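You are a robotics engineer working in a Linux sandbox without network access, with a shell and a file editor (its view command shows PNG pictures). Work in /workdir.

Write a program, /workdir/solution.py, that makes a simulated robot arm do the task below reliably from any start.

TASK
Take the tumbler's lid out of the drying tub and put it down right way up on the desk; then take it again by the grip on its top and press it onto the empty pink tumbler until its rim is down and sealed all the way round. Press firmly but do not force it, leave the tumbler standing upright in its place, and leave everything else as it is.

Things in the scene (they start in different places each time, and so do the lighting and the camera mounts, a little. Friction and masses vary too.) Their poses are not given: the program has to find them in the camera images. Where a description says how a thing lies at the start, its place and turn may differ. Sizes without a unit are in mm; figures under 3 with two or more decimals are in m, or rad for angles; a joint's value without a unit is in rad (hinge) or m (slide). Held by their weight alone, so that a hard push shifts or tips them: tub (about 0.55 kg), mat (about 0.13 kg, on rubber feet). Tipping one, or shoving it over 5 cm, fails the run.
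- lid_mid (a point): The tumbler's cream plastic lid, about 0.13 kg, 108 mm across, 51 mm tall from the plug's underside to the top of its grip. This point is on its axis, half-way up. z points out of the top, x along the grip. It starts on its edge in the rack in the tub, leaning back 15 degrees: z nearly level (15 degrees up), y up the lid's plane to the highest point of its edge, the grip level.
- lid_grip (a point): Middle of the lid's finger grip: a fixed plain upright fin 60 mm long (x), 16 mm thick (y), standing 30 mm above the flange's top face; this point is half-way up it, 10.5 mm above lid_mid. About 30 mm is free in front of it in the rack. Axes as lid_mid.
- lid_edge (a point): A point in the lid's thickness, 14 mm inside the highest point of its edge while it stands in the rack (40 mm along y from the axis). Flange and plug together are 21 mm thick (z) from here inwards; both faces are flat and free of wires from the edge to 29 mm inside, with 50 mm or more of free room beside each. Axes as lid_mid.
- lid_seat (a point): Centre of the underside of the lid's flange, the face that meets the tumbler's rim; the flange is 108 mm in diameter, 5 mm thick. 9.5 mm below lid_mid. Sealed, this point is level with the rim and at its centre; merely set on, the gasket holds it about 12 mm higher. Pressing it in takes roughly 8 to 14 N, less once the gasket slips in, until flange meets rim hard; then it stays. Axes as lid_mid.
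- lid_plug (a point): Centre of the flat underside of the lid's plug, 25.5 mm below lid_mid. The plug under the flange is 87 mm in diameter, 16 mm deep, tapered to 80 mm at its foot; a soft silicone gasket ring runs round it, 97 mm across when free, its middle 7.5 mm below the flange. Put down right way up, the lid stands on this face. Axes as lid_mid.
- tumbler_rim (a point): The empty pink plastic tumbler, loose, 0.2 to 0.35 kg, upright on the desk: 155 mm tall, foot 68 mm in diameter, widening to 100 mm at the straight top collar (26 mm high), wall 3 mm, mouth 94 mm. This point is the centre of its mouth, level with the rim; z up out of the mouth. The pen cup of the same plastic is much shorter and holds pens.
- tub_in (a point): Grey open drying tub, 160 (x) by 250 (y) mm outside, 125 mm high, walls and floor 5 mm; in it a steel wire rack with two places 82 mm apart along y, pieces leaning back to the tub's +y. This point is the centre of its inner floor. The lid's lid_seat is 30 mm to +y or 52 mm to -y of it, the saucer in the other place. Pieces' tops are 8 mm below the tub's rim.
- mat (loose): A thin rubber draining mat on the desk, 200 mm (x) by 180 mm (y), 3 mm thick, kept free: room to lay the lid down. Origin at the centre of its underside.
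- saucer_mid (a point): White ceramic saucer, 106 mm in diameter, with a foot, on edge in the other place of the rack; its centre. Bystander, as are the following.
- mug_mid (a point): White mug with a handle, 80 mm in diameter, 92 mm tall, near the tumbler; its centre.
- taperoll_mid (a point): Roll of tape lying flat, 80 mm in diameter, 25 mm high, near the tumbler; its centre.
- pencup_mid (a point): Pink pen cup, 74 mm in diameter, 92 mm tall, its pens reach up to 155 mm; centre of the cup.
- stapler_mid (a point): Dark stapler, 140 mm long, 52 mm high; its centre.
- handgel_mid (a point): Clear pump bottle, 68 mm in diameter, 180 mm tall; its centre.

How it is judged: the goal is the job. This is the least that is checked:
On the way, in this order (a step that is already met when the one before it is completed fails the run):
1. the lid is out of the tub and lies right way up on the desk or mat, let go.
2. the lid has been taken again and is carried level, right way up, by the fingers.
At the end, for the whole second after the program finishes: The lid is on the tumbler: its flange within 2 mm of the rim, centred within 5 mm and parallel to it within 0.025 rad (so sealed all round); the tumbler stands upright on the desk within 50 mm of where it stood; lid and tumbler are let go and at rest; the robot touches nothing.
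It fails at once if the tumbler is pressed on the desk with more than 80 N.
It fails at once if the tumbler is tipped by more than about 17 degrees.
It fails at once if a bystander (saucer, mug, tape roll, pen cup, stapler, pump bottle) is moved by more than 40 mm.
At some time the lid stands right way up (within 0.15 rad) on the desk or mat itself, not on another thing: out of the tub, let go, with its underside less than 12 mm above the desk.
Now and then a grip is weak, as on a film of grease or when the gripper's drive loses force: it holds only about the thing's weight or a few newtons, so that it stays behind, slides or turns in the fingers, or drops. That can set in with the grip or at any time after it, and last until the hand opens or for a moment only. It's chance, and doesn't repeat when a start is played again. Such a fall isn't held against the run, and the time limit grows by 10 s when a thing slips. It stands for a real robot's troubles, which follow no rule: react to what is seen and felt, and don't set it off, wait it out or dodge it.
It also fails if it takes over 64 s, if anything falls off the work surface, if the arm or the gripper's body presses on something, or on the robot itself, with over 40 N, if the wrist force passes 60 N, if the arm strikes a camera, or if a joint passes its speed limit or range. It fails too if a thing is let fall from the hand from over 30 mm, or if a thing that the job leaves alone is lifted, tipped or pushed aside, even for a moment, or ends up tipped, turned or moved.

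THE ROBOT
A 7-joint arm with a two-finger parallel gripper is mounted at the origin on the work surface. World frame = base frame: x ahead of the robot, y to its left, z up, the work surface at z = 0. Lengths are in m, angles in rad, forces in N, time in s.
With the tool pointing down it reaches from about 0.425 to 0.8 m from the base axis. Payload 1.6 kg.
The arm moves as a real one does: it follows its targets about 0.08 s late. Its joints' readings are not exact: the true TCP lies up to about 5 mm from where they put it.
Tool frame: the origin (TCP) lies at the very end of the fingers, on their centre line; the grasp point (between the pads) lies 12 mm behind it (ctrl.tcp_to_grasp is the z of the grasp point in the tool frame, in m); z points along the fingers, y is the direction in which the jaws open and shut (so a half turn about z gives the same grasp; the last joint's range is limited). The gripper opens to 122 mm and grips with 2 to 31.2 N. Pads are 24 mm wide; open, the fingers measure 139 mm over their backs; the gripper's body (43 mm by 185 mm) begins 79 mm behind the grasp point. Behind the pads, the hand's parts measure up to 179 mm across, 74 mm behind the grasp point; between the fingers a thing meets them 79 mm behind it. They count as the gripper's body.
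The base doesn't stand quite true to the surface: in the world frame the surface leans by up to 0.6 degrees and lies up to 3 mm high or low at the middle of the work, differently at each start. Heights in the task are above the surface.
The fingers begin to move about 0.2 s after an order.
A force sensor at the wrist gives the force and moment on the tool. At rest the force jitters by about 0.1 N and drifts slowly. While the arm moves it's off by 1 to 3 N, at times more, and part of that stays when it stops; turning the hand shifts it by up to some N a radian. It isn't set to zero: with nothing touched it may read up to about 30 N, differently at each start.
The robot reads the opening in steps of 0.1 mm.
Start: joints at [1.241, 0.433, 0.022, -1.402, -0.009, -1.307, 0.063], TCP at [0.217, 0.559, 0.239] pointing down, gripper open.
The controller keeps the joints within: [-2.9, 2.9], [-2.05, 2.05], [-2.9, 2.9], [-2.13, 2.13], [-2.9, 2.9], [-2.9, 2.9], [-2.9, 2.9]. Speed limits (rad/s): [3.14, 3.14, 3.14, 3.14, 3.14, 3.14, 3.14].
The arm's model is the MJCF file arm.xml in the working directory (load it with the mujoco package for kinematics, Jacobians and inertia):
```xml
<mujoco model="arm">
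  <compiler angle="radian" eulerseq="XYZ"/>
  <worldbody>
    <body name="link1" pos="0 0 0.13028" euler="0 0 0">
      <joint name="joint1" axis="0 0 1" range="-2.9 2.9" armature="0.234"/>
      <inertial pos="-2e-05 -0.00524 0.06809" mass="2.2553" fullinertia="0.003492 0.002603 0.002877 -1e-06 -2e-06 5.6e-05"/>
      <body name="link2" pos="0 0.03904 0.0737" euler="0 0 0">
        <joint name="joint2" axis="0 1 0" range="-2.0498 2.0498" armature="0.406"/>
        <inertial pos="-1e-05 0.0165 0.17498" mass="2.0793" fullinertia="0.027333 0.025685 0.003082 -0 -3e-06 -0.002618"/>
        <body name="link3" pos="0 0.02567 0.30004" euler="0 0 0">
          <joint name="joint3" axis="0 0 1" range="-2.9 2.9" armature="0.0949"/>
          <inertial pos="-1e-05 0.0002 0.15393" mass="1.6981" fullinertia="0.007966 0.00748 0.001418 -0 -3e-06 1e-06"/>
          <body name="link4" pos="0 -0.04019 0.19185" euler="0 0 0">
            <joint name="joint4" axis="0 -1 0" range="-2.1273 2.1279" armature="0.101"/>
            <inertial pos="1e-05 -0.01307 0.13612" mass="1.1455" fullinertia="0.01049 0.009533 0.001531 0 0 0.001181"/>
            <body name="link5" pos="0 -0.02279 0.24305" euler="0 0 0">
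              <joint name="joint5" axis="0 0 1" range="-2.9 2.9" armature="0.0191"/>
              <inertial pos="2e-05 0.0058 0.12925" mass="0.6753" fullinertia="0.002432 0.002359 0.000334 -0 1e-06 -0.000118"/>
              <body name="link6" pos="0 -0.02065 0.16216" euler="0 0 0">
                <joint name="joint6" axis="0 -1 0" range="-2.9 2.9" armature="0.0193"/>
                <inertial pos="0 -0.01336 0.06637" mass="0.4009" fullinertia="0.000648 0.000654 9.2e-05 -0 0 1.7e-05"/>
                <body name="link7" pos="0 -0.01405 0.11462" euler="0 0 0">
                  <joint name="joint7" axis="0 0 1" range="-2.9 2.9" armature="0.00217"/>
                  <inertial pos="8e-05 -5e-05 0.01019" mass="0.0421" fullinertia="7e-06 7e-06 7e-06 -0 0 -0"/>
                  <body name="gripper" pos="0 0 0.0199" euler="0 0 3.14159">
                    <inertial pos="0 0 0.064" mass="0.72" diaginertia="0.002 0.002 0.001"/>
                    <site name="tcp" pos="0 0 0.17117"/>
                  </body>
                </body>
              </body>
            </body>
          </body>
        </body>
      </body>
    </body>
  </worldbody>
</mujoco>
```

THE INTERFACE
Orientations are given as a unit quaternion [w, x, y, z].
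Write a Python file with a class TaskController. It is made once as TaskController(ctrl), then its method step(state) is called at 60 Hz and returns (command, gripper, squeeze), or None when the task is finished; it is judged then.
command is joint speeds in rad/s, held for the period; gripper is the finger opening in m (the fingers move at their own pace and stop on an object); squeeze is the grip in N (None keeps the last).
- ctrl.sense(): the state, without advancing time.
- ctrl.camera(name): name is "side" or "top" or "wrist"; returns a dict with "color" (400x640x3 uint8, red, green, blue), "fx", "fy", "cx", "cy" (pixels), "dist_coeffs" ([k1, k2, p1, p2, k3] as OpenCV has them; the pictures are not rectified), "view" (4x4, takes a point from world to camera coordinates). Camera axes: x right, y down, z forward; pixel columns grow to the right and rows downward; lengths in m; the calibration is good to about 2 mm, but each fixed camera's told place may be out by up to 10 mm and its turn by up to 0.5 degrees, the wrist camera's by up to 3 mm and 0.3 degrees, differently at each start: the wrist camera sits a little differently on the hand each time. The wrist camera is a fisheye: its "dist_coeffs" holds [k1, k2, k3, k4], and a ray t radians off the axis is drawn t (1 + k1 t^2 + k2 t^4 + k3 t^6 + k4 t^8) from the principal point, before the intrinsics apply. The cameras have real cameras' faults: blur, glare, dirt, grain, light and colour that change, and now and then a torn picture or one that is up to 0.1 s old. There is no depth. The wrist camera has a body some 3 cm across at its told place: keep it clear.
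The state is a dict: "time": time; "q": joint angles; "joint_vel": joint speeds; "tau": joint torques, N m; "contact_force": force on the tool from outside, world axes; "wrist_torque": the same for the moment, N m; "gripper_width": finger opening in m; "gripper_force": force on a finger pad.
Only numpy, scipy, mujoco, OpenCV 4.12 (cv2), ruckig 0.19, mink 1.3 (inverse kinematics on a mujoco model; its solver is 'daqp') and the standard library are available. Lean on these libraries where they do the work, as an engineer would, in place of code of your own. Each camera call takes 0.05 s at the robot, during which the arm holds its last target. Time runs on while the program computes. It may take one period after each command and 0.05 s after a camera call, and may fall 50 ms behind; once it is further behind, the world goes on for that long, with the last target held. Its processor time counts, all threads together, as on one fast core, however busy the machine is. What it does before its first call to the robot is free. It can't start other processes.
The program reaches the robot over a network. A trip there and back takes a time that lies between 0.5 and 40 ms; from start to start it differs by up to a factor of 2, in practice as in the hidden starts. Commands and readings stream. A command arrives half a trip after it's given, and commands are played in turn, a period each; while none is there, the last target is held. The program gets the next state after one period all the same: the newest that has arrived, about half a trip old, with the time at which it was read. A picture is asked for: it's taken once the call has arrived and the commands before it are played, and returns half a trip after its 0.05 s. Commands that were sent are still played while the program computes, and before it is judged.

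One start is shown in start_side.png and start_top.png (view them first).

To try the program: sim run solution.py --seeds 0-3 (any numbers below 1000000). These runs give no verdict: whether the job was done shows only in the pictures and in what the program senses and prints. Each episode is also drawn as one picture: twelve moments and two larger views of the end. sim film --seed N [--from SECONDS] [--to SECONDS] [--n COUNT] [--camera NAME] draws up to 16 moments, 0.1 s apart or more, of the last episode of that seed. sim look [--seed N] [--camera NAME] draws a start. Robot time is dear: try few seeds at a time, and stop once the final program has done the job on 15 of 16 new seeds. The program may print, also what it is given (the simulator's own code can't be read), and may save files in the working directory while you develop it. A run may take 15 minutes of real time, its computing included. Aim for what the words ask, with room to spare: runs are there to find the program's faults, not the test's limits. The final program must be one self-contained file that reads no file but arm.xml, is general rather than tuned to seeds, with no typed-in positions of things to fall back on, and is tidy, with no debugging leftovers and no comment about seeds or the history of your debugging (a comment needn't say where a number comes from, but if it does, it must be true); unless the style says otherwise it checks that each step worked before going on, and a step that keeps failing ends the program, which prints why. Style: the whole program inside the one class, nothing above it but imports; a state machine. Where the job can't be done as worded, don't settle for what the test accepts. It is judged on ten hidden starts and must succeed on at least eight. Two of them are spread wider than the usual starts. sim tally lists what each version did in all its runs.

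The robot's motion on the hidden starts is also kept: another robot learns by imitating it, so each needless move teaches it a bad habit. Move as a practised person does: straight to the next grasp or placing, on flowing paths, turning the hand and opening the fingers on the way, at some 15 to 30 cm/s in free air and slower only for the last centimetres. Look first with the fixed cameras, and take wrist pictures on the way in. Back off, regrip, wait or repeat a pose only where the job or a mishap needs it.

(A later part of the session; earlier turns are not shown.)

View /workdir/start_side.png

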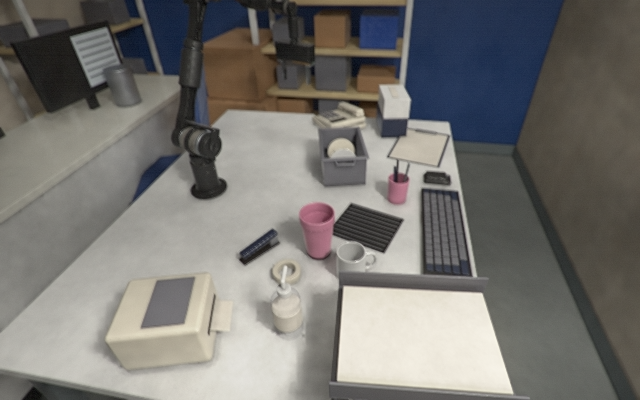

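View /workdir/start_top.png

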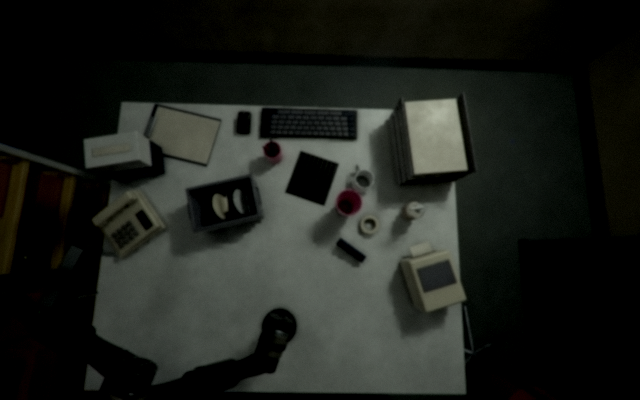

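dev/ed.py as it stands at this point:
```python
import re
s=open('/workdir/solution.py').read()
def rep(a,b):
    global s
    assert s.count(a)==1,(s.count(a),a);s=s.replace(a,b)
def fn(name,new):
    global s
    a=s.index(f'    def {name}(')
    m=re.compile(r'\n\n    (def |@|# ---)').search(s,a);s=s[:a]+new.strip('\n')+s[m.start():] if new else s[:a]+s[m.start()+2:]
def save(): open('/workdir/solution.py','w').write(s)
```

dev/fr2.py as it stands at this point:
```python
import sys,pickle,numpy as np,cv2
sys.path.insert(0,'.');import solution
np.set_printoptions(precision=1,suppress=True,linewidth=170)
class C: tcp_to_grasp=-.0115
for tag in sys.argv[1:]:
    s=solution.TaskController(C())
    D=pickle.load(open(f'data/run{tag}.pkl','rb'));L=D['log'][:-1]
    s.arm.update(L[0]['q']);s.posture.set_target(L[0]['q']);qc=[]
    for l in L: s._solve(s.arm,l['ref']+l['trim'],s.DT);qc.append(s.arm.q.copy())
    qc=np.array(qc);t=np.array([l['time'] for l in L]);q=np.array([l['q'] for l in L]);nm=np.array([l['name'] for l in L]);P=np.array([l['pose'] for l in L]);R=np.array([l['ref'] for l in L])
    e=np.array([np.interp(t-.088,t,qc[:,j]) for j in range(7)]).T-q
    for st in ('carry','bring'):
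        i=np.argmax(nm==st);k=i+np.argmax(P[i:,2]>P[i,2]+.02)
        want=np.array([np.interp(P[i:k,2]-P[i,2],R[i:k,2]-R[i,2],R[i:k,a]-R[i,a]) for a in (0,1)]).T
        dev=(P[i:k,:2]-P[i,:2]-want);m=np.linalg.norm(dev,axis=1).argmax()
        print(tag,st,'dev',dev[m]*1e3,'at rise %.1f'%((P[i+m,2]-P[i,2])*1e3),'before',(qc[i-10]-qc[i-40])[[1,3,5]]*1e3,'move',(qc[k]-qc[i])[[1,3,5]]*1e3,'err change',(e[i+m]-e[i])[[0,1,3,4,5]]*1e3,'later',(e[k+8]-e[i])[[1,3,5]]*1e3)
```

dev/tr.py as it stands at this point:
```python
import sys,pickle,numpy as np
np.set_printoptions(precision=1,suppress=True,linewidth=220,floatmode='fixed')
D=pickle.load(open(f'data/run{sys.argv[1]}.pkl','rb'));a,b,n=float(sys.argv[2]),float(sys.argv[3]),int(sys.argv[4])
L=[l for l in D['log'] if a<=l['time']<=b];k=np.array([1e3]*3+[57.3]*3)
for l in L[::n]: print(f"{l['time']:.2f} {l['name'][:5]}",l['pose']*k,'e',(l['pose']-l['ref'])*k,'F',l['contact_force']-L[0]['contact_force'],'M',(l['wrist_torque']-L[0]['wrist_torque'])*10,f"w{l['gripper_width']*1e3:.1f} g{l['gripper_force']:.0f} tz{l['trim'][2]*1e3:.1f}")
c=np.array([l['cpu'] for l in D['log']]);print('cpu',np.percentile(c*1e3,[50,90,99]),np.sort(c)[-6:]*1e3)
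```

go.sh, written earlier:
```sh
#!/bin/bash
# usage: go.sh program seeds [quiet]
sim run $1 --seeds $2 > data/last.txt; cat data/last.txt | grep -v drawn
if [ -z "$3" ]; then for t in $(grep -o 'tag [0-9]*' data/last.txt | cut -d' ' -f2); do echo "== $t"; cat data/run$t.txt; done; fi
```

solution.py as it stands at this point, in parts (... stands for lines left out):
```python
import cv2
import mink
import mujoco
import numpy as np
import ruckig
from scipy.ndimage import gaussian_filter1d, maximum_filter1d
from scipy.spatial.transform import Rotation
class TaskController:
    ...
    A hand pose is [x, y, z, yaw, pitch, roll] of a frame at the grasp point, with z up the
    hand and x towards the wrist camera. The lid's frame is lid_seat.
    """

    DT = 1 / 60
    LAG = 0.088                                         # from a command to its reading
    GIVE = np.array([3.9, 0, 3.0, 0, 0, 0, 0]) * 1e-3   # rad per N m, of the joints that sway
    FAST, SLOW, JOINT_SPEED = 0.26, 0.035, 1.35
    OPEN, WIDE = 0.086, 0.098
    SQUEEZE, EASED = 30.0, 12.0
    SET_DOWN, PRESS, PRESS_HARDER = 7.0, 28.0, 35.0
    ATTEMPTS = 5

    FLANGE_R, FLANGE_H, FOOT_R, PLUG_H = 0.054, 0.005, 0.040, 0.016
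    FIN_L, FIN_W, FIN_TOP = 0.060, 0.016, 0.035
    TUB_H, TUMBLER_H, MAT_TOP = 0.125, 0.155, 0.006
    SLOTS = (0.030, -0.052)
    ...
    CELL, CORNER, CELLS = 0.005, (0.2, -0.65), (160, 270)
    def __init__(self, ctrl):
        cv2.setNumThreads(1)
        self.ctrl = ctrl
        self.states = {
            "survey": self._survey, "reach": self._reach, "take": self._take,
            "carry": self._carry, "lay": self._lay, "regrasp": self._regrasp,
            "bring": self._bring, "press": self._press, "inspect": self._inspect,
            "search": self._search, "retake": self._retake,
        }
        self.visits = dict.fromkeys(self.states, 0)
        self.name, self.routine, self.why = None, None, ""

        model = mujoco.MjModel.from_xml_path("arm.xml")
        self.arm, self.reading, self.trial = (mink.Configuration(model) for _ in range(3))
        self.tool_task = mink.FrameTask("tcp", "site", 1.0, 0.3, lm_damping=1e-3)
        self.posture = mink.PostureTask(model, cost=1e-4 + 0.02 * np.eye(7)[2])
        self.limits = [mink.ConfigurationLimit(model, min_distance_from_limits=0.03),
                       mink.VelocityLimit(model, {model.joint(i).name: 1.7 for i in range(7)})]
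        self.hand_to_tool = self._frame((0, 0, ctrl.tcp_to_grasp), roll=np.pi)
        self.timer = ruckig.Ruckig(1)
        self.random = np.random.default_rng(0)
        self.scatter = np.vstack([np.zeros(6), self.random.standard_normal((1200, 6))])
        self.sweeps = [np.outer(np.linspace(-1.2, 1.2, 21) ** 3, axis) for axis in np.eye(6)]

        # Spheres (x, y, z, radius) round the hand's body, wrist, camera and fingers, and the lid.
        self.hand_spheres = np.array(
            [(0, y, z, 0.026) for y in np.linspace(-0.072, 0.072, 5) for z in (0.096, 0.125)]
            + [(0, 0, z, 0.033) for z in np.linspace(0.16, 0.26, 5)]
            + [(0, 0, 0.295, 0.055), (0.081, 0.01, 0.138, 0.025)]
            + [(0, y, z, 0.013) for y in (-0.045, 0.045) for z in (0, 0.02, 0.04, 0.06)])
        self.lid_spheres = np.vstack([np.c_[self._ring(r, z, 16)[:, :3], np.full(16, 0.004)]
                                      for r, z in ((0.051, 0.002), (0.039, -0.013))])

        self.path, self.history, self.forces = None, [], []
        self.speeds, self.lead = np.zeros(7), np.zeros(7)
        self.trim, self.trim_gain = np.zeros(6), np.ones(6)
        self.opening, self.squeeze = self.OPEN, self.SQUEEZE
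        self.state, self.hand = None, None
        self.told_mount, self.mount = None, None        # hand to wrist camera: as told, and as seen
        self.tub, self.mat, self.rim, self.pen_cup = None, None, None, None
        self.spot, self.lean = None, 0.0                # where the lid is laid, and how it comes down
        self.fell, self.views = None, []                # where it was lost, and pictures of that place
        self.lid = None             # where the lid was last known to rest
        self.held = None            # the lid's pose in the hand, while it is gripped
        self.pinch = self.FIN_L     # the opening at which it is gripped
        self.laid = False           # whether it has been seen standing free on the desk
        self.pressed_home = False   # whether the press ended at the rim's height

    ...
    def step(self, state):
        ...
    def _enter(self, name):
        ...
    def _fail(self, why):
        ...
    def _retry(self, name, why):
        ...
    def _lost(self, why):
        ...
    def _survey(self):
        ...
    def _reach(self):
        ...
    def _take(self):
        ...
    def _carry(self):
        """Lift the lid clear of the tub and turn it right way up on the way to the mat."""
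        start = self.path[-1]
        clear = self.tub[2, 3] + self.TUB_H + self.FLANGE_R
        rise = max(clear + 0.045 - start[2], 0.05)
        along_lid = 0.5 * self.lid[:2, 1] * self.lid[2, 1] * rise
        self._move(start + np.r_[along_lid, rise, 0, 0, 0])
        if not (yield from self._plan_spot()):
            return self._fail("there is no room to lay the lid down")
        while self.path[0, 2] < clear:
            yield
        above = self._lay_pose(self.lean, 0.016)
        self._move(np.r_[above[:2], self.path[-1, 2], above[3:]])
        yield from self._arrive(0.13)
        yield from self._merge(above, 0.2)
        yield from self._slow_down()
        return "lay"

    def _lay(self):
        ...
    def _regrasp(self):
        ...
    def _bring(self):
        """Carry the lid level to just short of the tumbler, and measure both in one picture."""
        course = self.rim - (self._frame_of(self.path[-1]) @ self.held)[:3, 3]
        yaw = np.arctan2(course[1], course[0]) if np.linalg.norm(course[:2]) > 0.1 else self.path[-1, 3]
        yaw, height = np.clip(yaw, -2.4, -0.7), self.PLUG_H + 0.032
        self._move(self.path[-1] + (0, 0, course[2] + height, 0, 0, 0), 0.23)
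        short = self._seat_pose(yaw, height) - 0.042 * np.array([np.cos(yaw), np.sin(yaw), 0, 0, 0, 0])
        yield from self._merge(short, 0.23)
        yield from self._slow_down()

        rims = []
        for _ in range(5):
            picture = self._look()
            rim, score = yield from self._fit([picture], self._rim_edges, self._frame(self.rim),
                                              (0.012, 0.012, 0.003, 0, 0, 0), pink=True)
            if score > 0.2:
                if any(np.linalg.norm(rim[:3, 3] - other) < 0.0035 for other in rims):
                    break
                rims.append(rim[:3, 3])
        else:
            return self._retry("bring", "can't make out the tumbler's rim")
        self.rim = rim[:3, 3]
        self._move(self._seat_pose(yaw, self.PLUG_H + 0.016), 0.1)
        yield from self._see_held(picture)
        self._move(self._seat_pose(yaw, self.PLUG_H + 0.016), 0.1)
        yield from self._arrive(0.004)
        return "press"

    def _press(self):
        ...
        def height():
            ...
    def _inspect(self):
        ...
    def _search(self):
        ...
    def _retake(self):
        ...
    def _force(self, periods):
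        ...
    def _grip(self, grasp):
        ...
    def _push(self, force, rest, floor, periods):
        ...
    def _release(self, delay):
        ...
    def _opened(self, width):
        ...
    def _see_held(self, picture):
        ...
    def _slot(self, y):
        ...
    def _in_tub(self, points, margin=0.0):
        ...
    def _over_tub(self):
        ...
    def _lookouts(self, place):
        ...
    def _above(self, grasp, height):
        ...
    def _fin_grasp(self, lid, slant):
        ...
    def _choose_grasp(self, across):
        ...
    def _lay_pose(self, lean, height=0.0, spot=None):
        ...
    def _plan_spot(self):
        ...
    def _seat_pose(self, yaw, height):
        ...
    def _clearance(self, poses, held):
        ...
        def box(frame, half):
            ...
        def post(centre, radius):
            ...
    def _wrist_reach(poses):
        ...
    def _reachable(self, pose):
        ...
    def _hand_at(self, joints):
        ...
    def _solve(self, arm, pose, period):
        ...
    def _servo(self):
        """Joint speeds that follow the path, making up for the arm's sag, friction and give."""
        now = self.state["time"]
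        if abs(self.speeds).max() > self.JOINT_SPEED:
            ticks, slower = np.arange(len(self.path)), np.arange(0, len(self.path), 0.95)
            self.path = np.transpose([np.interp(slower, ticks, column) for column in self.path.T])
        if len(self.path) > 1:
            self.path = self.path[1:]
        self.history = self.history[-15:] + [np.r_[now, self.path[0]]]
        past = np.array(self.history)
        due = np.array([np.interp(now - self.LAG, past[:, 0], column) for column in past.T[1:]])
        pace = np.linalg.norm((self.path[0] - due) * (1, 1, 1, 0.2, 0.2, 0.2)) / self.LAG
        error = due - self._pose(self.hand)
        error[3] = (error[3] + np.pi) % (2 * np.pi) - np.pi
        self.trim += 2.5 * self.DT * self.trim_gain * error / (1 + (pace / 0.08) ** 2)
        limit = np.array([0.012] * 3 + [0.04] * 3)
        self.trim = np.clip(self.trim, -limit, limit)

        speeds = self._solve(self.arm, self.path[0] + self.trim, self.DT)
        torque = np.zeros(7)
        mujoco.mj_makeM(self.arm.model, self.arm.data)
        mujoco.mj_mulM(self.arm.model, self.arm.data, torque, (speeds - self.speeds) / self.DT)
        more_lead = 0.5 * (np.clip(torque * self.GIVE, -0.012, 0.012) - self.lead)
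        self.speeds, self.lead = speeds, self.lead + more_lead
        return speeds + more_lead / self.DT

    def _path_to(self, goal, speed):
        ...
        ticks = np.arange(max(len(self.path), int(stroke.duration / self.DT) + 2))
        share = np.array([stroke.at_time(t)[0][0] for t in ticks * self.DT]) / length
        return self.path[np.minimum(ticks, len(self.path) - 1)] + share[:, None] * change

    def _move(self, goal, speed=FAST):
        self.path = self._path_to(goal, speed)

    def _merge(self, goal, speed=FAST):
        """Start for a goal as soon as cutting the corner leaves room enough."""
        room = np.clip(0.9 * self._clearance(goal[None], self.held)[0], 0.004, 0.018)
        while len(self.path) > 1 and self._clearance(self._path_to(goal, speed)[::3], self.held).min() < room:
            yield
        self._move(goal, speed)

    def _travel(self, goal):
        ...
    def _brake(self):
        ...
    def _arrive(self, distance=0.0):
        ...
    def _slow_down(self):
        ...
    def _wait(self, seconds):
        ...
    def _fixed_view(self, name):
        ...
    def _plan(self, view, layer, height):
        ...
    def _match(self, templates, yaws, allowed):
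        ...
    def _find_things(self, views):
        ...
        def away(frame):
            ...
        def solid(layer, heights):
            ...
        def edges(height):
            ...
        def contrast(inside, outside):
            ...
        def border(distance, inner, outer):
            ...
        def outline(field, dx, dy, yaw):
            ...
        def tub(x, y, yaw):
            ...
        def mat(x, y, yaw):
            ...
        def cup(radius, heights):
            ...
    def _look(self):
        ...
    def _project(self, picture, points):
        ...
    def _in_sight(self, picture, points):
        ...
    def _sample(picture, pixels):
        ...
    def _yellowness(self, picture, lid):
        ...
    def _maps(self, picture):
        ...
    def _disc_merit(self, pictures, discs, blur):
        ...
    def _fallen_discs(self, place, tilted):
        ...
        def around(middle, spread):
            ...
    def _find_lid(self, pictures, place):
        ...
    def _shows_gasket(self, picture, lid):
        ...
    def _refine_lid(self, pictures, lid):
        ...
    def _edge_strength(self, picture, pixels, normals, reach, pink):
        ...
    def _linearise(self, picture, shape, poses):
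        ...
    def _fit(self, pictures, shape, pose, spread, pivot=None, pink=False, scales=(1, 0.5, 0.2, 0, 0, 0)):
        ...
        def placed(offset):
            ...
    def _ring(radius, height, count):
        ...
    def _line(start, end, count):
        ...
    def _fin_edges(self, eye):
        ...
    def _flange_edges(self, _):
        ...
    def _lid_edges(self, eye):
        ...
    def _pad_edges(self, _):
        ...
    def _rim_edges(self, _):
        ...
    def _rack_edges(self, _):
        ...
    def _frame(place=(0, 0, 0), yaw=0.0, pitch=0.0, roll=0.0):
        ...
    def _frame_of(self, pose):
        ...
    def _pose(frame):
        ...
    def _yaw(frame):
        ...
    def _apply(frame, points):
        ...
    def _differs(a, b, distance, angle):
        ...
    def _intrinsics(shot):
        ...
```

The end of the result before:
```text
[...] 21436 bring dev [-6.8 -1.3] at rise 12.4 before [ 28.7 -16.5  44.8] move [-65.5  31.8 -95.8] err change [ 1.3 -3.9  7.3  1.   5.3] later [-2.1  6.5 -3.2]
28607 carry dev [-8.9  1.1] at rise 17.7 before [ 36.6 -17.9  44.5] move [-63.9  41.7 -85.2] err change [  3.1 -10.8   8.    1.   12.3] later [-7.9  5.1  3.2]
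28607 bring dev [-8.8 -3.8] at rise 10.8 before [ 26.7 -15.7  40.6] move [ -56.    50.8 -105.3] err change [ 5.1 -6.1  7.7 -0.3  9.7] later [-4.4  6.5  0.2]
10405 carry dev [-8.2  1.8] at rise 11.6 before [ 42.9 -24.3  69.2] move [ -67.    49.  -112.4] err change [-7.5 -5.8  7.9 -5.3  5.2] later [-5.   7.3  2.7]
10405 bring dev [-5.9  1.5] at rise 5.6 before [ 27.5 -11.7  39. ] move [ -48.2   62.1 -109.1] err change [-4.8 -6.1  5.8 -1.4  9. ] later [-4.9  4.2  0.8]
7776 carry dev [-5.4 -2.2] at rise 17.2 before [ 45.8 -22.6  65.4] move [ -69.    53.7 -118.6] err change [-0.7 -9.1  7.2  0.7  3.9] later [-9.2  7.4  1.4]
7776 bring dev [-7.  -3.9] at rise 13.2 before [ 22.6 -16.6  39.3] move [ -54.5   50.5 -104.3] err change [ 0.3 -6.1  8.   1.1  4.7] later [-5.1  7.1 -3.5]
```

```bash
cd /workdir && cp solution.py dev/solution_v9.py && cat > /tmp/e.py <<'E'
import sys;sys.path.insert(0,'dev')
from ed import rep,save
rep("""    FAST, SLOW, JOINT""","""    STICK = np.array([0, -8, 0, 9, 0, 0, 0]) * 1e-3     # rad lost to friction when a lift begins
    FAST, SLOW, JOINT""")
rep("self.speeds, self.lead = np.zeros(7), np.zeros(7)","self.speeds, self.lead, self.stuck = np.zeros((3, 7))")
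rep("self._move(start + np.r_[along_lid, rise, 0, 0, 0])","self._lift(np.r_[along_lid, rise], self.FAST)")
rep("self._move(self.path[-1] + (0, 0, course[2] + height, 0, 0, 0), 0.23)","self._lift((0, 0, course[2] + height), 0.23)")
rep("""        start = self.path[-1]
""","")
rep("clear + 0.045 - start[2]","clear + 0.045 - self.path[-1, 2]")
rep("""        more_lead = 0.5 * (np.clip(torque * self.GIVE, -0.012, 0.012) - self.lead)
        self.speeds, self.lead = speeds, self.lead + more_lead
""","""        more_lead = 0.5 * (np.clip(torque * self.GIVE, -0.012, 0.012) + self.stuck - self.lead)
        self.speeds, self.lead, self.stuck = speeds, self.lead + more_lead, 0.98 * self.stuck
""")
rep("""    def _merge(self""","""    def _lift(self, shift, speed):
        \"\"\"Start upwards, leading the shoulder and elbow so that the lid isn't dragged aside.\"\"\"
        self.stuck = 1.25 * self.STICK
        self._move(self.path[-1] + np.r_[shift, 0, 0, 0], speed)

    def _merge(self""")
rep("1.25 * self.STICK","self.STICK")
rep("np.array([0, -8, 0, 9, 0, 0, 0]) * 1e-3     #","np.array([0, -9, 0, 12, 0, 0, 0]) * 1e-3    #")
rep("# rad lost to friction when a lift begins","# rad of lead against friction as a lift begins")
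save()
E
python /tmp/e.py; echo "# lift lead" >> dev/rec.py; sim run dev/rec.py --seeds 102-103 | grep -v drawn | tee data/last.txt; python dev/fr2.py $(grep -o 'tag [0-9]*' data/last.txt | cut -d' ' -f2); sim tally | tail -1; python dev/tr.py 8416 5.0 5.8 3
```

```text
seed 102: ran (18.98 s, 0.24 s of it while the program computed)
  peaks (forces smoothed over 0.04 s; joint_speed as a share of its limit): {'wrist_N': 27.76, 'joint_speed': 0.43}
  printed:
    Done: the lid is sealed.
    tag 22109 t 17.6833
seed 103: ran (18.72 s, 0.23 s of it while the program computed)
  peaks (forces smoothed over 0.04 s; joint_speed as a share of its limit): {'wrist_N': 27.14, 'joint_speed': 0.43}
  printed:
    Done: the lid is sealed.
    tag 8416 t 17.4167
2 run
22109 carry dev [ 3.5 -1. ] at rise 18.7 before [ 42.9 -21.9  64.8] move [-53.7  36.3 -86.7] err change [ 5.4  1.8 -5.5 -1.2  1.1] later [ 1.8 -4.1  0.5]
22109 bring dev [ 3.7 -3.7] at rise 8.6 before [ 30.  -12.9  43.2] move [-55.9  24.8 -81.9] err change [ 5.6  1.5 -6.1  0.5 -1.7] later [ 2.6 -4.5  6.3]
8416 carry dev [-0.4  3.6] at rise 19.8 before [ 27.  -21.3  49.6] move [-44.   26.6 -68.1] err change [-4.7  0.3 -3.3  3.3  2.8] later [ 2.8 -3.6  3.1]
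8416 bring dev [ 5.6 -1. ] at rise 7.1 before [ 29.6 -17.4  47. ] move [-56.7  25.4 -84.5] err change [-0.6  3.4 -5.8  0.2 -5.9] later [ 4.2 -4.   3.5]
The program as it stands hasn't run.
5.00 take [647.0  88.2  59.6 -75.8  12.0  -0.1] e [ 0.6 -4.3 -1.0 -0.1 -0.1 -0.1] F [0.0 0.0 0.0] M [0.0 0.0 0.0] w73.9 g0 tz-0.5
5.05 take [647.0  89.7  59.8 -75.9  12.2  -0.0] e [ 0.6 -2.8 -0.8 -0.2  0.1 -0.0] F [ 0.3 -0.4  0.3] M [ 0.0 -0.0  0.0] w64.8 g0 tz-0.4
5.10 carry [648.0  90.3  60.1 -75.8  12.1   0.1] e [ 1.6 -2.3 -0.4 -0.2  0.0  0.1] F [ 1.1 -0.6  1.3] M [-0.1 -2.0 -0.4] w59.8 g30 tz-0.3
5.15 carry [647.7  90.2  60.1 -75.8  11.9   0.0] e [ 1.3 -2.4 -0.9 -0.2 -0.1  0.0] F [ 0.7 -0.8  1.4] M [ 0.2 -1.0 -0.5] w59.8 g30 tz-0.3
5.20 carry [647.9  90.2  60.4 -75.6  11.8   0.0] e [ 1.6 -2.6 -2.1  0.0 -0.3  0.0] F [ 0.7 -1.0 -1.0] M [-1.7 -0.5 -0.0] w59.8 g30 tz-0.2
5.25 carry [648.1  90.5  61.2 -75.6  11.7   0.1] e [ 1.8 -2.7 -4.4  0.1 -0.3  0.1] F [ 1.2 -1.8 -1.5] M [-3.9 -1.1 -0.4] w59.8 g30 tz-0.2
5.30 carry [647.8  91.1  62.9 -75.6  11.8   0.0] e [ 1.8 -2.6 -7.5  0.0 -0.2  0.0] F [ 1.4 -1.8 -1.4] M [-3.9 -1.2 -0.2] w59.8 g30 tz-0.2
5.35 carry [647.3  92.2  66.4 -75.6  11.8  -0.0] e [  1.4  -2.4 -10.5   0.0  -0.2  -0.0] F [ 0.0 -1.6 -1.4] M [-4.1 -0.8 -0.5] w59.8 g30 tz-0.2
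5.40 carry [647.0  94.0  72.1 -75.5  11.9   0.0] e [  1.4  -1.6 -13.2   0.1  -0.1   0.0] F [ 0.6 -0.9 -1.8] M [-3.8 -0.7 -0.4] w59.8 g30 tz-0.2
5.45 carry [647.0  96.3  79.9 -75.5  12.0   0.1] e [  1.7  -0.4 -15.3   0.1  -0.0   0.1] F [ 1.2 -1.1 -2.3] M [-2.8 -0.7 -0.3] w59.8 g30 tz-0.2
5.50 carry [646.7  99.1  89.7 -75.4  12.2   0.2] e [  1.8   0.9 -17.1   0.2   0.1   0.2] F [ 1.3 -0.5 -2.1] M [-1.6 -0.6 -0.0] w59.8 g30 tz-0.2
5.55 carry [646.3 101.9 100.8 -75.3  12.3   0.3] e [  1.7   2.3 -18.6   0.3   0.2   0.3] F [ 1.5  0.5 -1.4] M [-0.4 -0.3 -0.0] w59.8 g30 tz-0.3
5.60 carry [645.6 104.0 112.7 -75.2  12.2   0.3] e [  1.5   2.8 -19.5   0.4   0.2   0.3] F [-0.3 -1.1 -1.8] M [-1.0 -0.5  0.1] w59.8 g30 tz-0.3
5.65 carry [645.0 106.2 125.4 -75.2  12.2   0.3] e [  1.2   3.4 -19.8   0.4   0.2   0.3] F [-0.5 -0.1 -1.3] M [-0.7 -0.1 -0.0] w59.8 g30 tz-0.3
5.70 carry [644.4 108.1 138.3 -75.2  12.2   0.3] e [  1.0   3.8 -19.7   0.5   0.2   0.3] F [-0.3  1.5 -0.4] M [-0.7 -0.2  0.2] w59.8 g30 tz-0.4
5.75 carry [643.7 110.0 151.2 -75.1  12.2   0.3] e [  0.7   4.1 -19.2   0.5   0.2   0.3] F [-0.1  1.2 -0.6] M [-0.7 -0.3 -0.0] w59.8 g30 tz-0.4
5.80 carry [643.0 111.7 163.9 -75.1  12.2   0.3] e [  0.5   4.6 -17.9   0.5   0.2   0.3] F [-0.1 -1.1 -1.5] M [-0.8 -0.1 -0.1] w59.8 g30 tz-0.4
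cpu [0.0 1.3 6.3] [  7.8   7.9   8.5  11.5  11.7 332.8]
```

```bash
cd /workdir && sim tally | tail -2; sed -i 's/np.array(\[0, -9, 0, 12, 0, 0, 0\]) \* 1e-3    #/np.array([0, -8, 0, 9, 0, 0, 0]) * 1e-3     #/' solution.py && grep -n STICK solution.py && sim run solution.py --seeds 200-203 | grep -v drawn; sim tally | tail -1
```

```text
version 10, dev/rec.py: 2 runs, on seeds 102-103; peak wrist force 28 N, highest fall 0 mm, largest shift of a thing to be left alone 2 mm
The program as it stands hasn't run.
26:    STICK = np.array([0, -8, 0, 9, 0, 0, 0]) * 1e-3     # rad of lead against friction as a lift begins
626:        self.stuck = self.STICK
seed 200: ran (17.99 s, 0.25 s of it while the program computed)
  peaks (forces smoothed over 0.04 s; joint_speed as a share of its limit): {'wrist_N': 26.44, 'joint_speed': 0.4}
  printed:
    Done: the lid is sealed.
seed 201: ran (18.37 s, 0.24 s of it while the program computed)
  peaks (forces smoothed over 0.04 s; joint_speed as a share of its limit): {'wrist_N': 27.95, 'joint_speed': 0.43}
  printed:
    Done: the lid is sealed.
seed 202: ran (18.92 s, 0.25 s of it while the program computed)
  peaks (forces smoothed over 0.04 s; joint_speed as a share of its limit): {'wrist_N': 27.63, 'joint_speed': 0.43}
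  printed:
    Done: the lid is sealed.
seed 203: ran (18.52 s, 0.25 s of it while the program computed)
  peaks (forces smoothed over 0.04 s; joint_speed as a share of its limit): {'wrist_N': 28.44, 'joint_speed': 0.44}
  printed:
    Done: the lid is sealed.
4 run
version 11, solution.py as it stands: 4 runs, on seeds 200-203; peak wrist force 28 N, highest fall 1 mm, largest shift of a thing to be left alone 1 mm
```

```bash
cd /workdir && sim run solution.py --seeds 204-209 | grep -v drawn; sim tally | tail -1
```

```text
seed 204: ran (18.28 s, 0.24 s of it while the program computed)
  peaks (forces smoothed over 0.04 s; joint_speed as a share of its limit): {'wrist_N': 28.64, 'joint_speed': 0.43}
  printed:
    Done: the lid is sealed.
seed 205: ran (17.49 s, 0.25 s of it while the program computed)
  peaks (forces smoothed over 0.04 s; joint_speed as a share of its limit): {'wrist_N': 27.42, 'joint_speed': 0.42}
  printed:
    Done: the lid is sealed.
seed 206: ran (17.66 s, 0.25 s of it while the program computed)
  peaks (forces smoothed over 0.04 s; joint_speed as a share of its limit): {'wrist_N': 28.87, 'joint_speed': 0.43}
  printed:
    Done: the lid is sealed.
seed 207: ran (17.63 s, 0.24 s of it while the program computed)
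  peaks (forces smoothed over 0.04 s; joint_speed as a share of its limit): {'wrist_N': 28.33, 'joint_speed': 0.45}
  printed:
    Done: the lid is sealed.
seed 208: ran (18.82 s, 0.28 s of it while the program computed)
  peaks (forces smoothed over 0.04 s; joint_speed as a share of its limit): {'wrist_N': 27.04, 'joint_speed': 0.43}
  printed:
    Done: the lid is sealed.
seed 209: ran (18.05 s, 0.26 s of it while the program computed)
  peaks (forces smoothed over 0.04 s; joint_speed as a share of its limit): {'wrist_N': 27.86, 'joint_speed': 0.42}
  printed:
    Done: the lid is sealed.
6 run
version 11, solution.py as it stands: 10 runs, on seeds 200-209; peak wrist force 29 N, highest fall 1 mm, largest shift of a thing to be left alone 2 mm
```

```bash
cd /workdir && sim run solution.py --seeds 210-215 | grep -v drawn; sim tally | tail -1; cat > /tmp/end.py <<'E'
import cv2,numpy as np,subprocess
o=[]
for s in range(200,216):
    f=subprocess.run(f'sim film --seed {s} --camera side --n 2',shell=True,capture_output=True,text=True).stdout.split()[-1]
    im=cv2.imread(f)[:,600:];b=im.astype(np.float32)+5
    pink=cv2.blur(np.float32((b[...,2]>1.35*b[...,1])&(b[...,0]>1.02*b[...,1])),(31,41));pink[:150]=0
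    x,y=cv2.minMaxLoc(pink)[3]
    c=cv2.resize(cv2.getRectSubPix(im,(120,90),(x,y-15)),None,fx=4,fy=4,interpolation=cv2.INTER_CUBIC);cv2.putText(c,str(s),(3,18),0,.7,(0,255,255));o.append(c)
cv2.imwrite('m.png',np.vstack([np.hstack(o[i:i+4]) for i in range(0,16,4)]))
E
python /tmp/end.py
```

View /workdir/m.png

```text
seed 210: ran (18.92 s, 0.24 s of it while the program computed)
  peaks (forces smoothed over 0.04 s; joint_speed as a share of its limit): {'wrist_N': 29.8, 'joint_speed': 0.45}
  printed:
    Done: the lid is sealed.
seed 211: ran (18.06 s, 0.23 s of it while the program computed)
  peaks (forces smoothed over 0.04 s; joint_speed as a share of its limit): {'wrist_N': 28.54, 'joint_speed': 0.43}
  printed:
    Done: the lid is sealed.
seed 212: ran (18.47 s, 0.23 s of it while the program computed)
  peaks (forces smoothed over 0.04 s; joint_speed as a share of its limit): {'wrist_N': 27.5, 'joint_speed': 0.43}
  printed:
    Done: the lid is sealed.
seed 213: ran (17.81 s, 0.23 s of it while the program computed)
  peaks (forces smoothed over 0.04 s; joint_speed as a share of its limit): {'wrist_N': 27.49, 'joint_speed': 0.43}
  printed:
    Done: the lid is sealed.
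seed 214: stopped at 62.52 s: the program stopped with an error, or used up its computing time (62.52 s, 27.37 s of it while the program computed)
  peaks (forces smoothed over 0.04 s; joint_speed as a share of its limit): {'wrist_N': 32.81, 'joint_speed': 0.53}
  printed:
    Traceback (most recent call last):
      File "/workdir/solution.py", line 105, in step
        return self._servo(), self.opening, self.squeeze
               ~~~~~~~~~~~^^
      File "/workdir/solution.py", line 588, in _servo
        self.path = np.transpose([np.interp(slower, ticks, column) for column in self.path.T])
                    ~~~~~~~~~~~~^^^^^^^^^^^^^^^^^^^^^^^^^^^^^^^^^^^^^^^^^^^^^^^^^^^^^^^^^^^^^^
    numpy._core._exceptions._ArrayMemoryError: Unable to allocate 1.08 GiB for an array with shape (6, 24268294) and data type float64
    17.3 s: the lid isn't down all the way round
    21.8 s: the grip on the fin failed
seed 215: ran (18.52 s, 0.24 s of it while the program computed)
  peaks (forces smoothed over 0.04 s; joint_speed as a share of its limit): {'wrist_N': 27.46, 'joint_speed': 0.43}
  printed:
    Done: the lid is sealed.
6 run
version 11, solution.py as it stands: 16 runs, on seeds 200-215; peak wrist force 33 N, highest fall 1 mm, largest shift of a thing to be left alone 3 mm
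```

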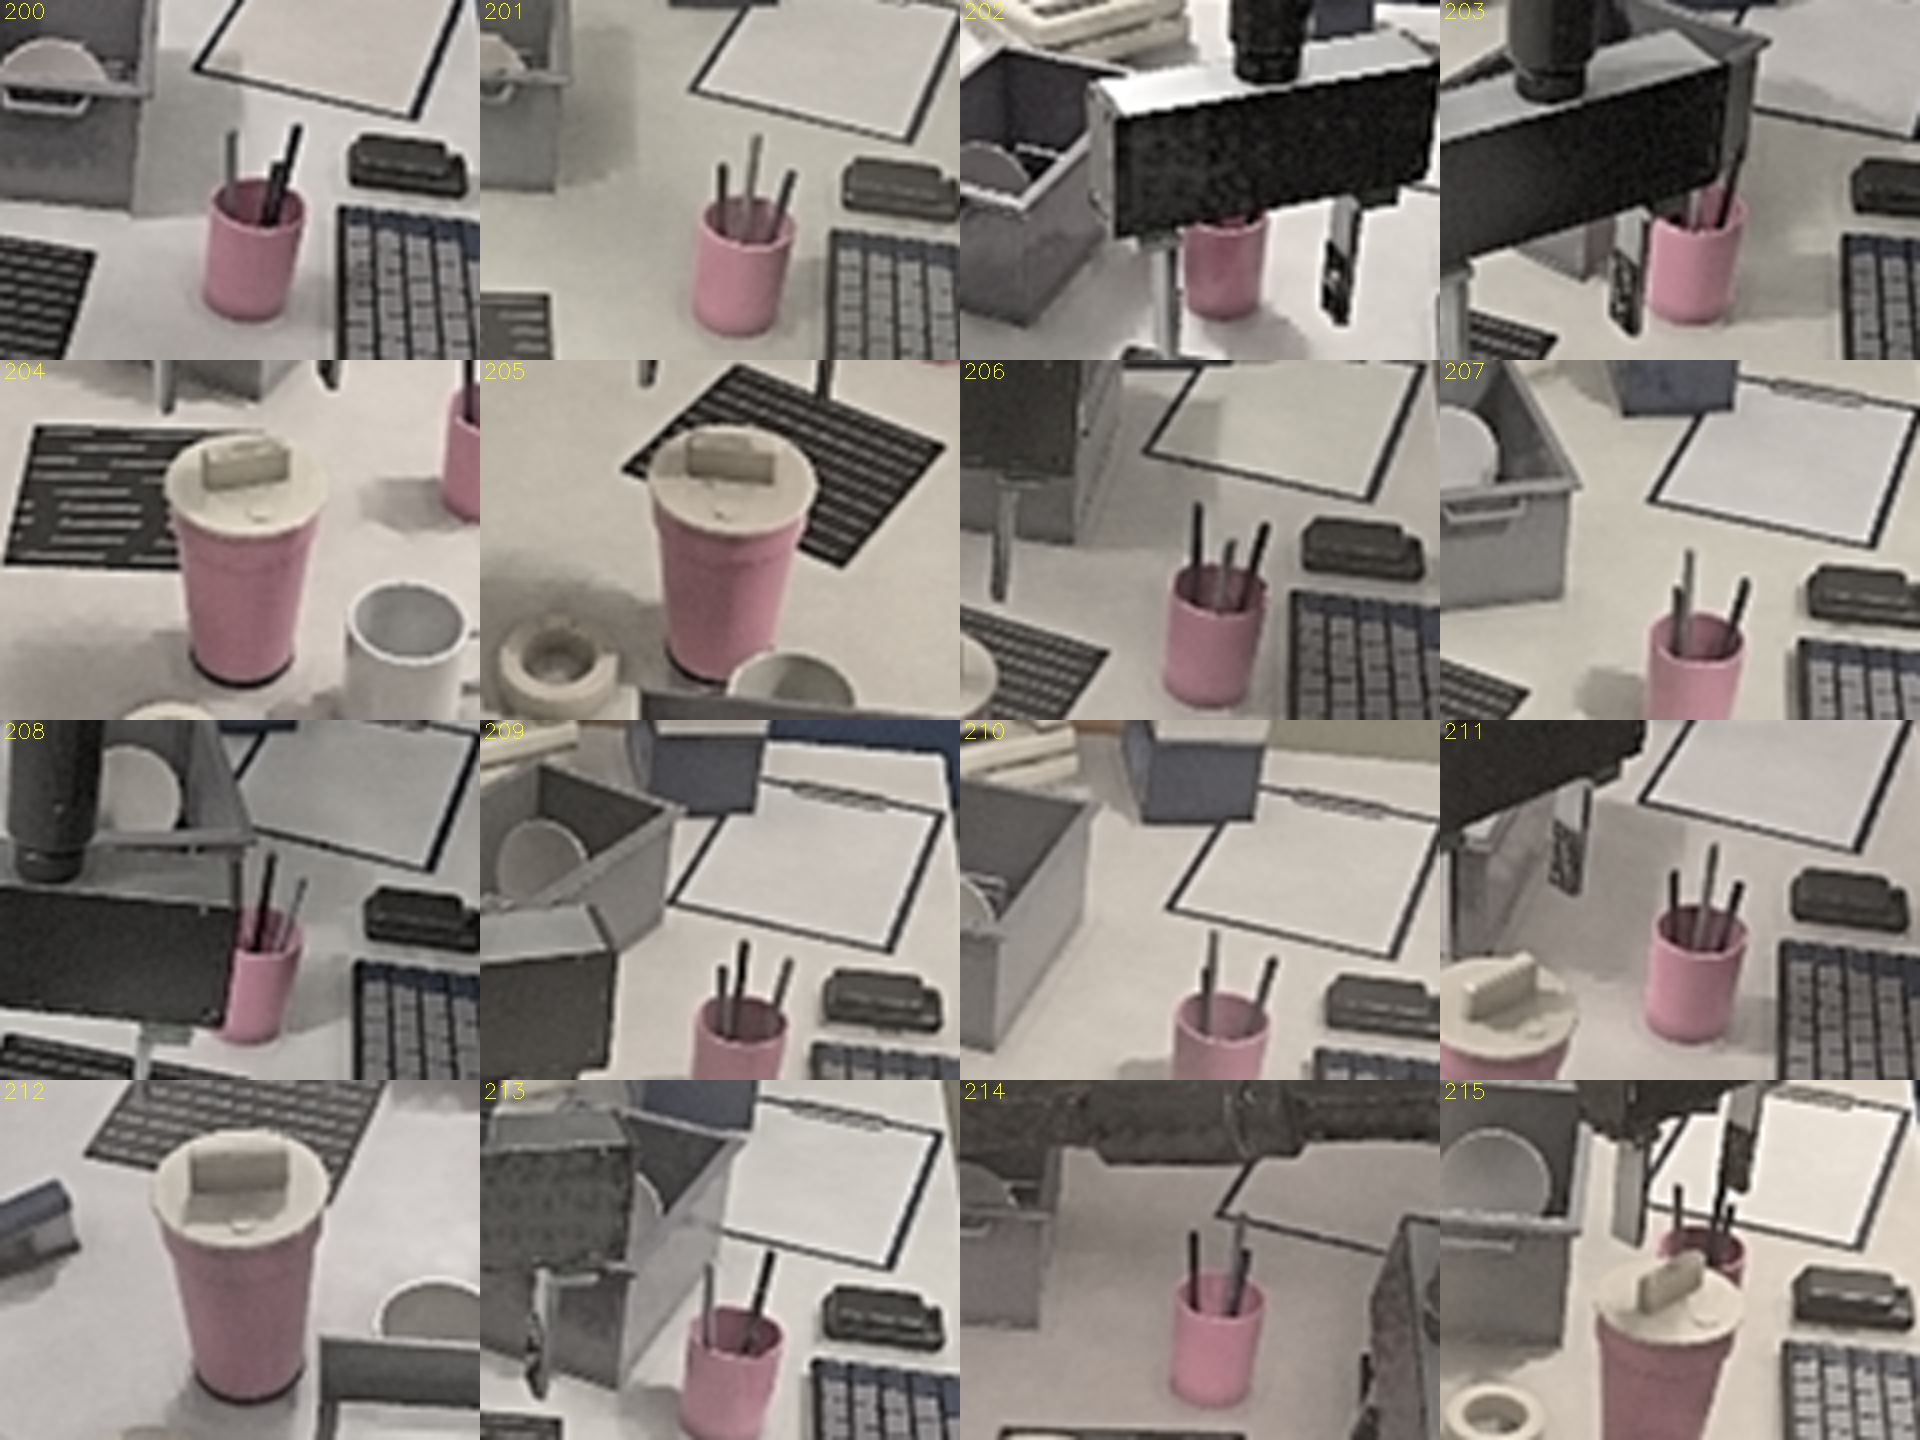

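```bash
cd /workdir && sim film --seed 214 --camera side --from 13 --to 36 --n 16; sim film --seed 214 --camera wrist --from 13 --to 28 --n 16; dev/go.sh dev/rec.py 214 | cut -c1-220; ls -t pics | head -4
```

```text
picture: /workdir/pics/part_35_214.png
picture: /workdir/pics/part_36_214.png
seed 214: ran (58.57 s, 25.63 s of it while the program computed)
  peaks (forces smoothed over 0.04 s; joint_speed as a share of its limit): {'wrist_N': 32.98, 'joint_speed': 0.53}
  printed:
    17.2 s: the lid isn't down all the way round
    19.8 s: the lid isn't where it seemed to be
    tag 18802 t 56.225
1 run
== 18802
0.00 -> survey 
   0.57 pic5 _pad_edges 0.82 [217.1 561.  248.5  68.7  -0.1   0.4] hand: 
0.57 -> reach 
   2.83 pic6 _rack_edges 0.55 [425.3 230.4  -0.9   3.9   0.    0. ] hand: 
   2.92 pic7 _rack_edges 0.59 [425.5 229.8  -0.4   3.6   0.    0. ] hand: 
   2.92 pic7 _fin_edges 0.57 [423.6 259.9  63.2   3.6   0.   75. ] hand: 
   yellow 0.013
   2.92 pic7 _fin_edges 0.17 [428.6 177.8  63.2   3.6   0.   75. ] hand: 
   yellow -0.003
2.92 -> take 
4.43 -> carry 
7.72 -> lay (array([ 582.9, -143.1,   21.6,   10. ,    0. ,    0. ]), 0.0, array([23.]))
   7.80 pic8 _lid_edges 0.50 [ 586.1 -139.1   45.4    9.7   -0.6    0. ] hand: [-19.8   0.  -14.   89.6  -0.1  51. ]
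   7.83 pic8 _lid_edges 0.54 [ 586.3 -139.1   43.6    9.7   -0.9   -2.8] hand: [-21.2   0.2 -15.2  89.4  -0.2  48.2]
10.67 -> regrasp 
   10.75 pic9 _lid_edges 0.59 [ 583.  -143.6   21.4    9.3    0.1    0.6] hand: [  0.4  -0.9 -56.6  89.8   0.4   0.6]
11.73 -> bring 
   13.25 pic10 _rim_edges 0.28 [ 585.9 -317.7  152.1    0.     0.     0. ] hand: 
   13.33 pic11 _rim_edges 0.30 [ 586.1 -317.7  153.     0.     0.     0. ] hand: 
   13.37 pic11 _lid_edges 0.45 [ 590.  -285.4  205.     1.9   -0.4    0.1] hand: [ -0.   -0.1 -18.4  89.7  -0.    0.1]
   13.40 pic11 _lid_edges 0.51 [ 590.3 -284.6  201.7    2.    -0.6    3.5] hand: [ -0.9   0.2 -21.7  89.8  -0.3   3.6]
13.92 -> press 
16.57 -> inspect 
17.22 -> search 
   17.55 pic12 _lid_edges 0.20 [ 583.9 -312.   156.3    1.7   -0.2   -0.3] hand: [ -3.    3.  -89.9  89.6  -0.9  -0.7]
   18.17 pic13 _flange_edges 0.40 [ 645.9 -156.8   30.9    0.     0.     0. ] hand: 
   18.25 pic13 _lid_edges 0.48 [ 646.3 -156.3   31.4    2.8   -0.     0. ] hand: [-159.6   67.6 -219.8   90.8   -0.1   -0.1]
   18.28 pic13 _flange_edges 0.38 [ 648.2 -149.    18.9    0.     0.     0.4] hand: 
   18.37 pic13 _lid_edges 0.46 [ 648.7 -148.1   20.2    9.2   -0.     0.5] hand: [-167.7   70.3 -231.1   97.1   -0.1    0.5]
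   18.40 pic13 _flange_edges 0.23 [ 590.1 -406.7   22.7   -0.    -0.    -0. ] hand: 
   18.48 pic13 _lid_edges 0.26 [ 590.3 -407.    22.4  -41.4   -0.    -0. ] hand: [  88.9    2.6 -228.7   46.5   -0.1   -0. ]
  FOUND [ 646.3 -156.3   31.4    2.8   -0.     0. ]
18.48 -> retake 
   19.75 pic14 _flange_edges 0.25 [ 646.6 -146.4   27.8    2.8   -0.1   -0.6] hand: 
   19.83 pic14 _lid_edges 0.28 [ 648.2 -145.3   26.3   24.7    0.2   -0.7] hand: [ -11.3    2.4 -109.1  111.8    0.3   -0.7]
19.83 -> search 
   20.18 pic15 _lid_edges 0.34 [ 649.  -145.4   32.6    7.5   -0.4   -2.4] hand: [ -11.2    4.7 -101.9   94.7   -0.6   -2.4]
   21.46 pic16 _flange_edges 0.17 [ 529.4 -379.6   22.4    0.     0.    -0. ] hand: 
   21.54 pic16 _lid_edges 0.16 [ 529.8 -380.1   22.7   10.4    0.    -0. ] hand: [ 218.1 -127.5 -228.    97.6    0.    -0. ]
   21.57 pic16 _flange_edges 0.47 [ 722.4 -350.2    3.7   -0.     0.3    0.2] hand: 
   21.66 pic16 _lid_edges 0.38 [ 723.  -351.7    1.2   30.4    0.2    0.4] hand: [ 199.2   66.8 -249.5  117.6    0.2    0.4]
   21.69 pic16 _flange_edges 0.36 [ 712.9 -337.5   22.9   -0.    -0.3   -0.2] hand: 
   21.77 pic16 _lid_edges 0.32 [ 712.  -337.1   23.1   11.1   -0.3   -0.4] hand: [ 184.    56.6 -227.7   98.3   -0.3   -0.4]
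  FOUND None
   23.06 pic17 _flange_edges 0.23 [ 752.7 -156.6   38.   104.7   -1.5   41.6] hand: 
   23.14 pic17 _lid_edges 0.21 [ 752.7 -157.5   38.8  104.2   -2.1   41.7] hand: [ 106.7  106.7 -210.9 -168.7   -2.1   41.6]
   23.18 pic17 _flange_edges 0.25 [ 754.2 -126.5   29.9   72.7    4.7   38.1] hand: 
   23.26 pic17 _lid_edges 0.21 [ 753.9 -126.7   30.2   80.7   -1.4   38.7] hand: [  76.   109.5 -219.5  167.9   -1.4   38.7]
   23.29 pic17 _flange_edges 0.24 [ 749.4 -129.6   43.4  102.6   -2.4   38.3] hand: 
   23.38 pic17 _lid_edges 0.22 [ 749.4 -128.7   44.2  126.6  -20.5   33.3] hand: [  77.8  104.8 -205.4 -146.3  -20.5   33.3]
  FOUND None
   24.39 pic18 _flange_edges 0.33 [ 583.6 -321.9  147.    -0.    -0.1    0.5] hand: 
   24.48 pic18 _lid_edges 0.30 [ 582.7 -322.1  146.8  -10.2   -0.     0.5] hand: [ 219.8  -48.8 -103.    77.1    0.1    0.5]
   24.51 pic18 _flange_edges 0.19 [ 607.6 -296.   168.5    0.     0.2   -0. ] hand: 
   24.59 pic18 _lid_edges 0.21 [ 607.5 -296.4  169.3    0.8    0.2    0. ] hand: [195.3 -22.8 -80.5  88.    0.3  -0. ]
   24.62 pic18 _flange_edges 0.25 [ 731.5 -230.3   22.9    0.    -0.2   -0.2] hand: 
   24.71 pic18 _lid_edges 0.21 [ 731.6 -230.1   24.   -60.6   -0.2    0. ] hand: [ 135.2  104.2 -226.1   26.6   -0.2   -0.1]
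  FOUND None
   25.99 pic19 _flange_edges 0.76 [772.4 -11.6  51.1  89.6  -0.2  67.3] hand: 
   26.07 pic19 _lid_edges 0.66 [772.5  -9.7  50.6  89.2   0.9  67.2] hand: [  17.9  156.7 -199.3  176.4    0.9   67.2]
   26.11 pic19 _flange_edges 0.23 [ 745.2 -115.1   43.8  106.5   -3.9   35.3] hand: 
   26.19 pic19 _lid_edges 0.20 [ 745.2 -115.4   44.1   98.7    0.9   35.7] hand: [ 122.1  124.2 -205.8 -174.1    0.9   35.7]
   26.23 pic19 _flange_edges 0.24 [ 752.8 -126.2   27.1   77.6    2.7   35.3] hand: 
   26.31 pic19 _lid_edges 0.21 [ 752.7 -126.5   27.1  109.9  -19.6   31. ] hand: [ 133.6  131.2 -222.8 -163.   -19.6   31.1]
  FOUND [772.5  -9.7  50.6  89.2   0.9  67.2]
26.31 -> retake 
Traceback (most recent call last):
  File "/workdir/dev/rec.py", line 28, in step
    try: r=super().step(st)
           ~~~~~~~~~~~~^^^^
  File "/workdir/solution.py", line 105, in step
    return self._servo(), self.opening, self.squeeze
           ~~~~~~~~~~~^^
  File "/workdir/solution.py", line 588, in _servo
    self.path = np.transpose([np.interp(slower, ticks, column) for column in self.path.T])
                ~~~~~~~~~~~~^^^^^^^^^^^^^^^^^^^^^^^^^^^^^^^^^^^^^^^^^^^^^^^^^^^^^^^^^^^^^^
numpy._core._exceptions._ArrayMemoryError: Unable to allocate 1.08 GiB for an array with shape (6, 24225713) and data type float64

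film_101_214.png
part_36_214.png
part_35_214.png
part_34_215.png
```

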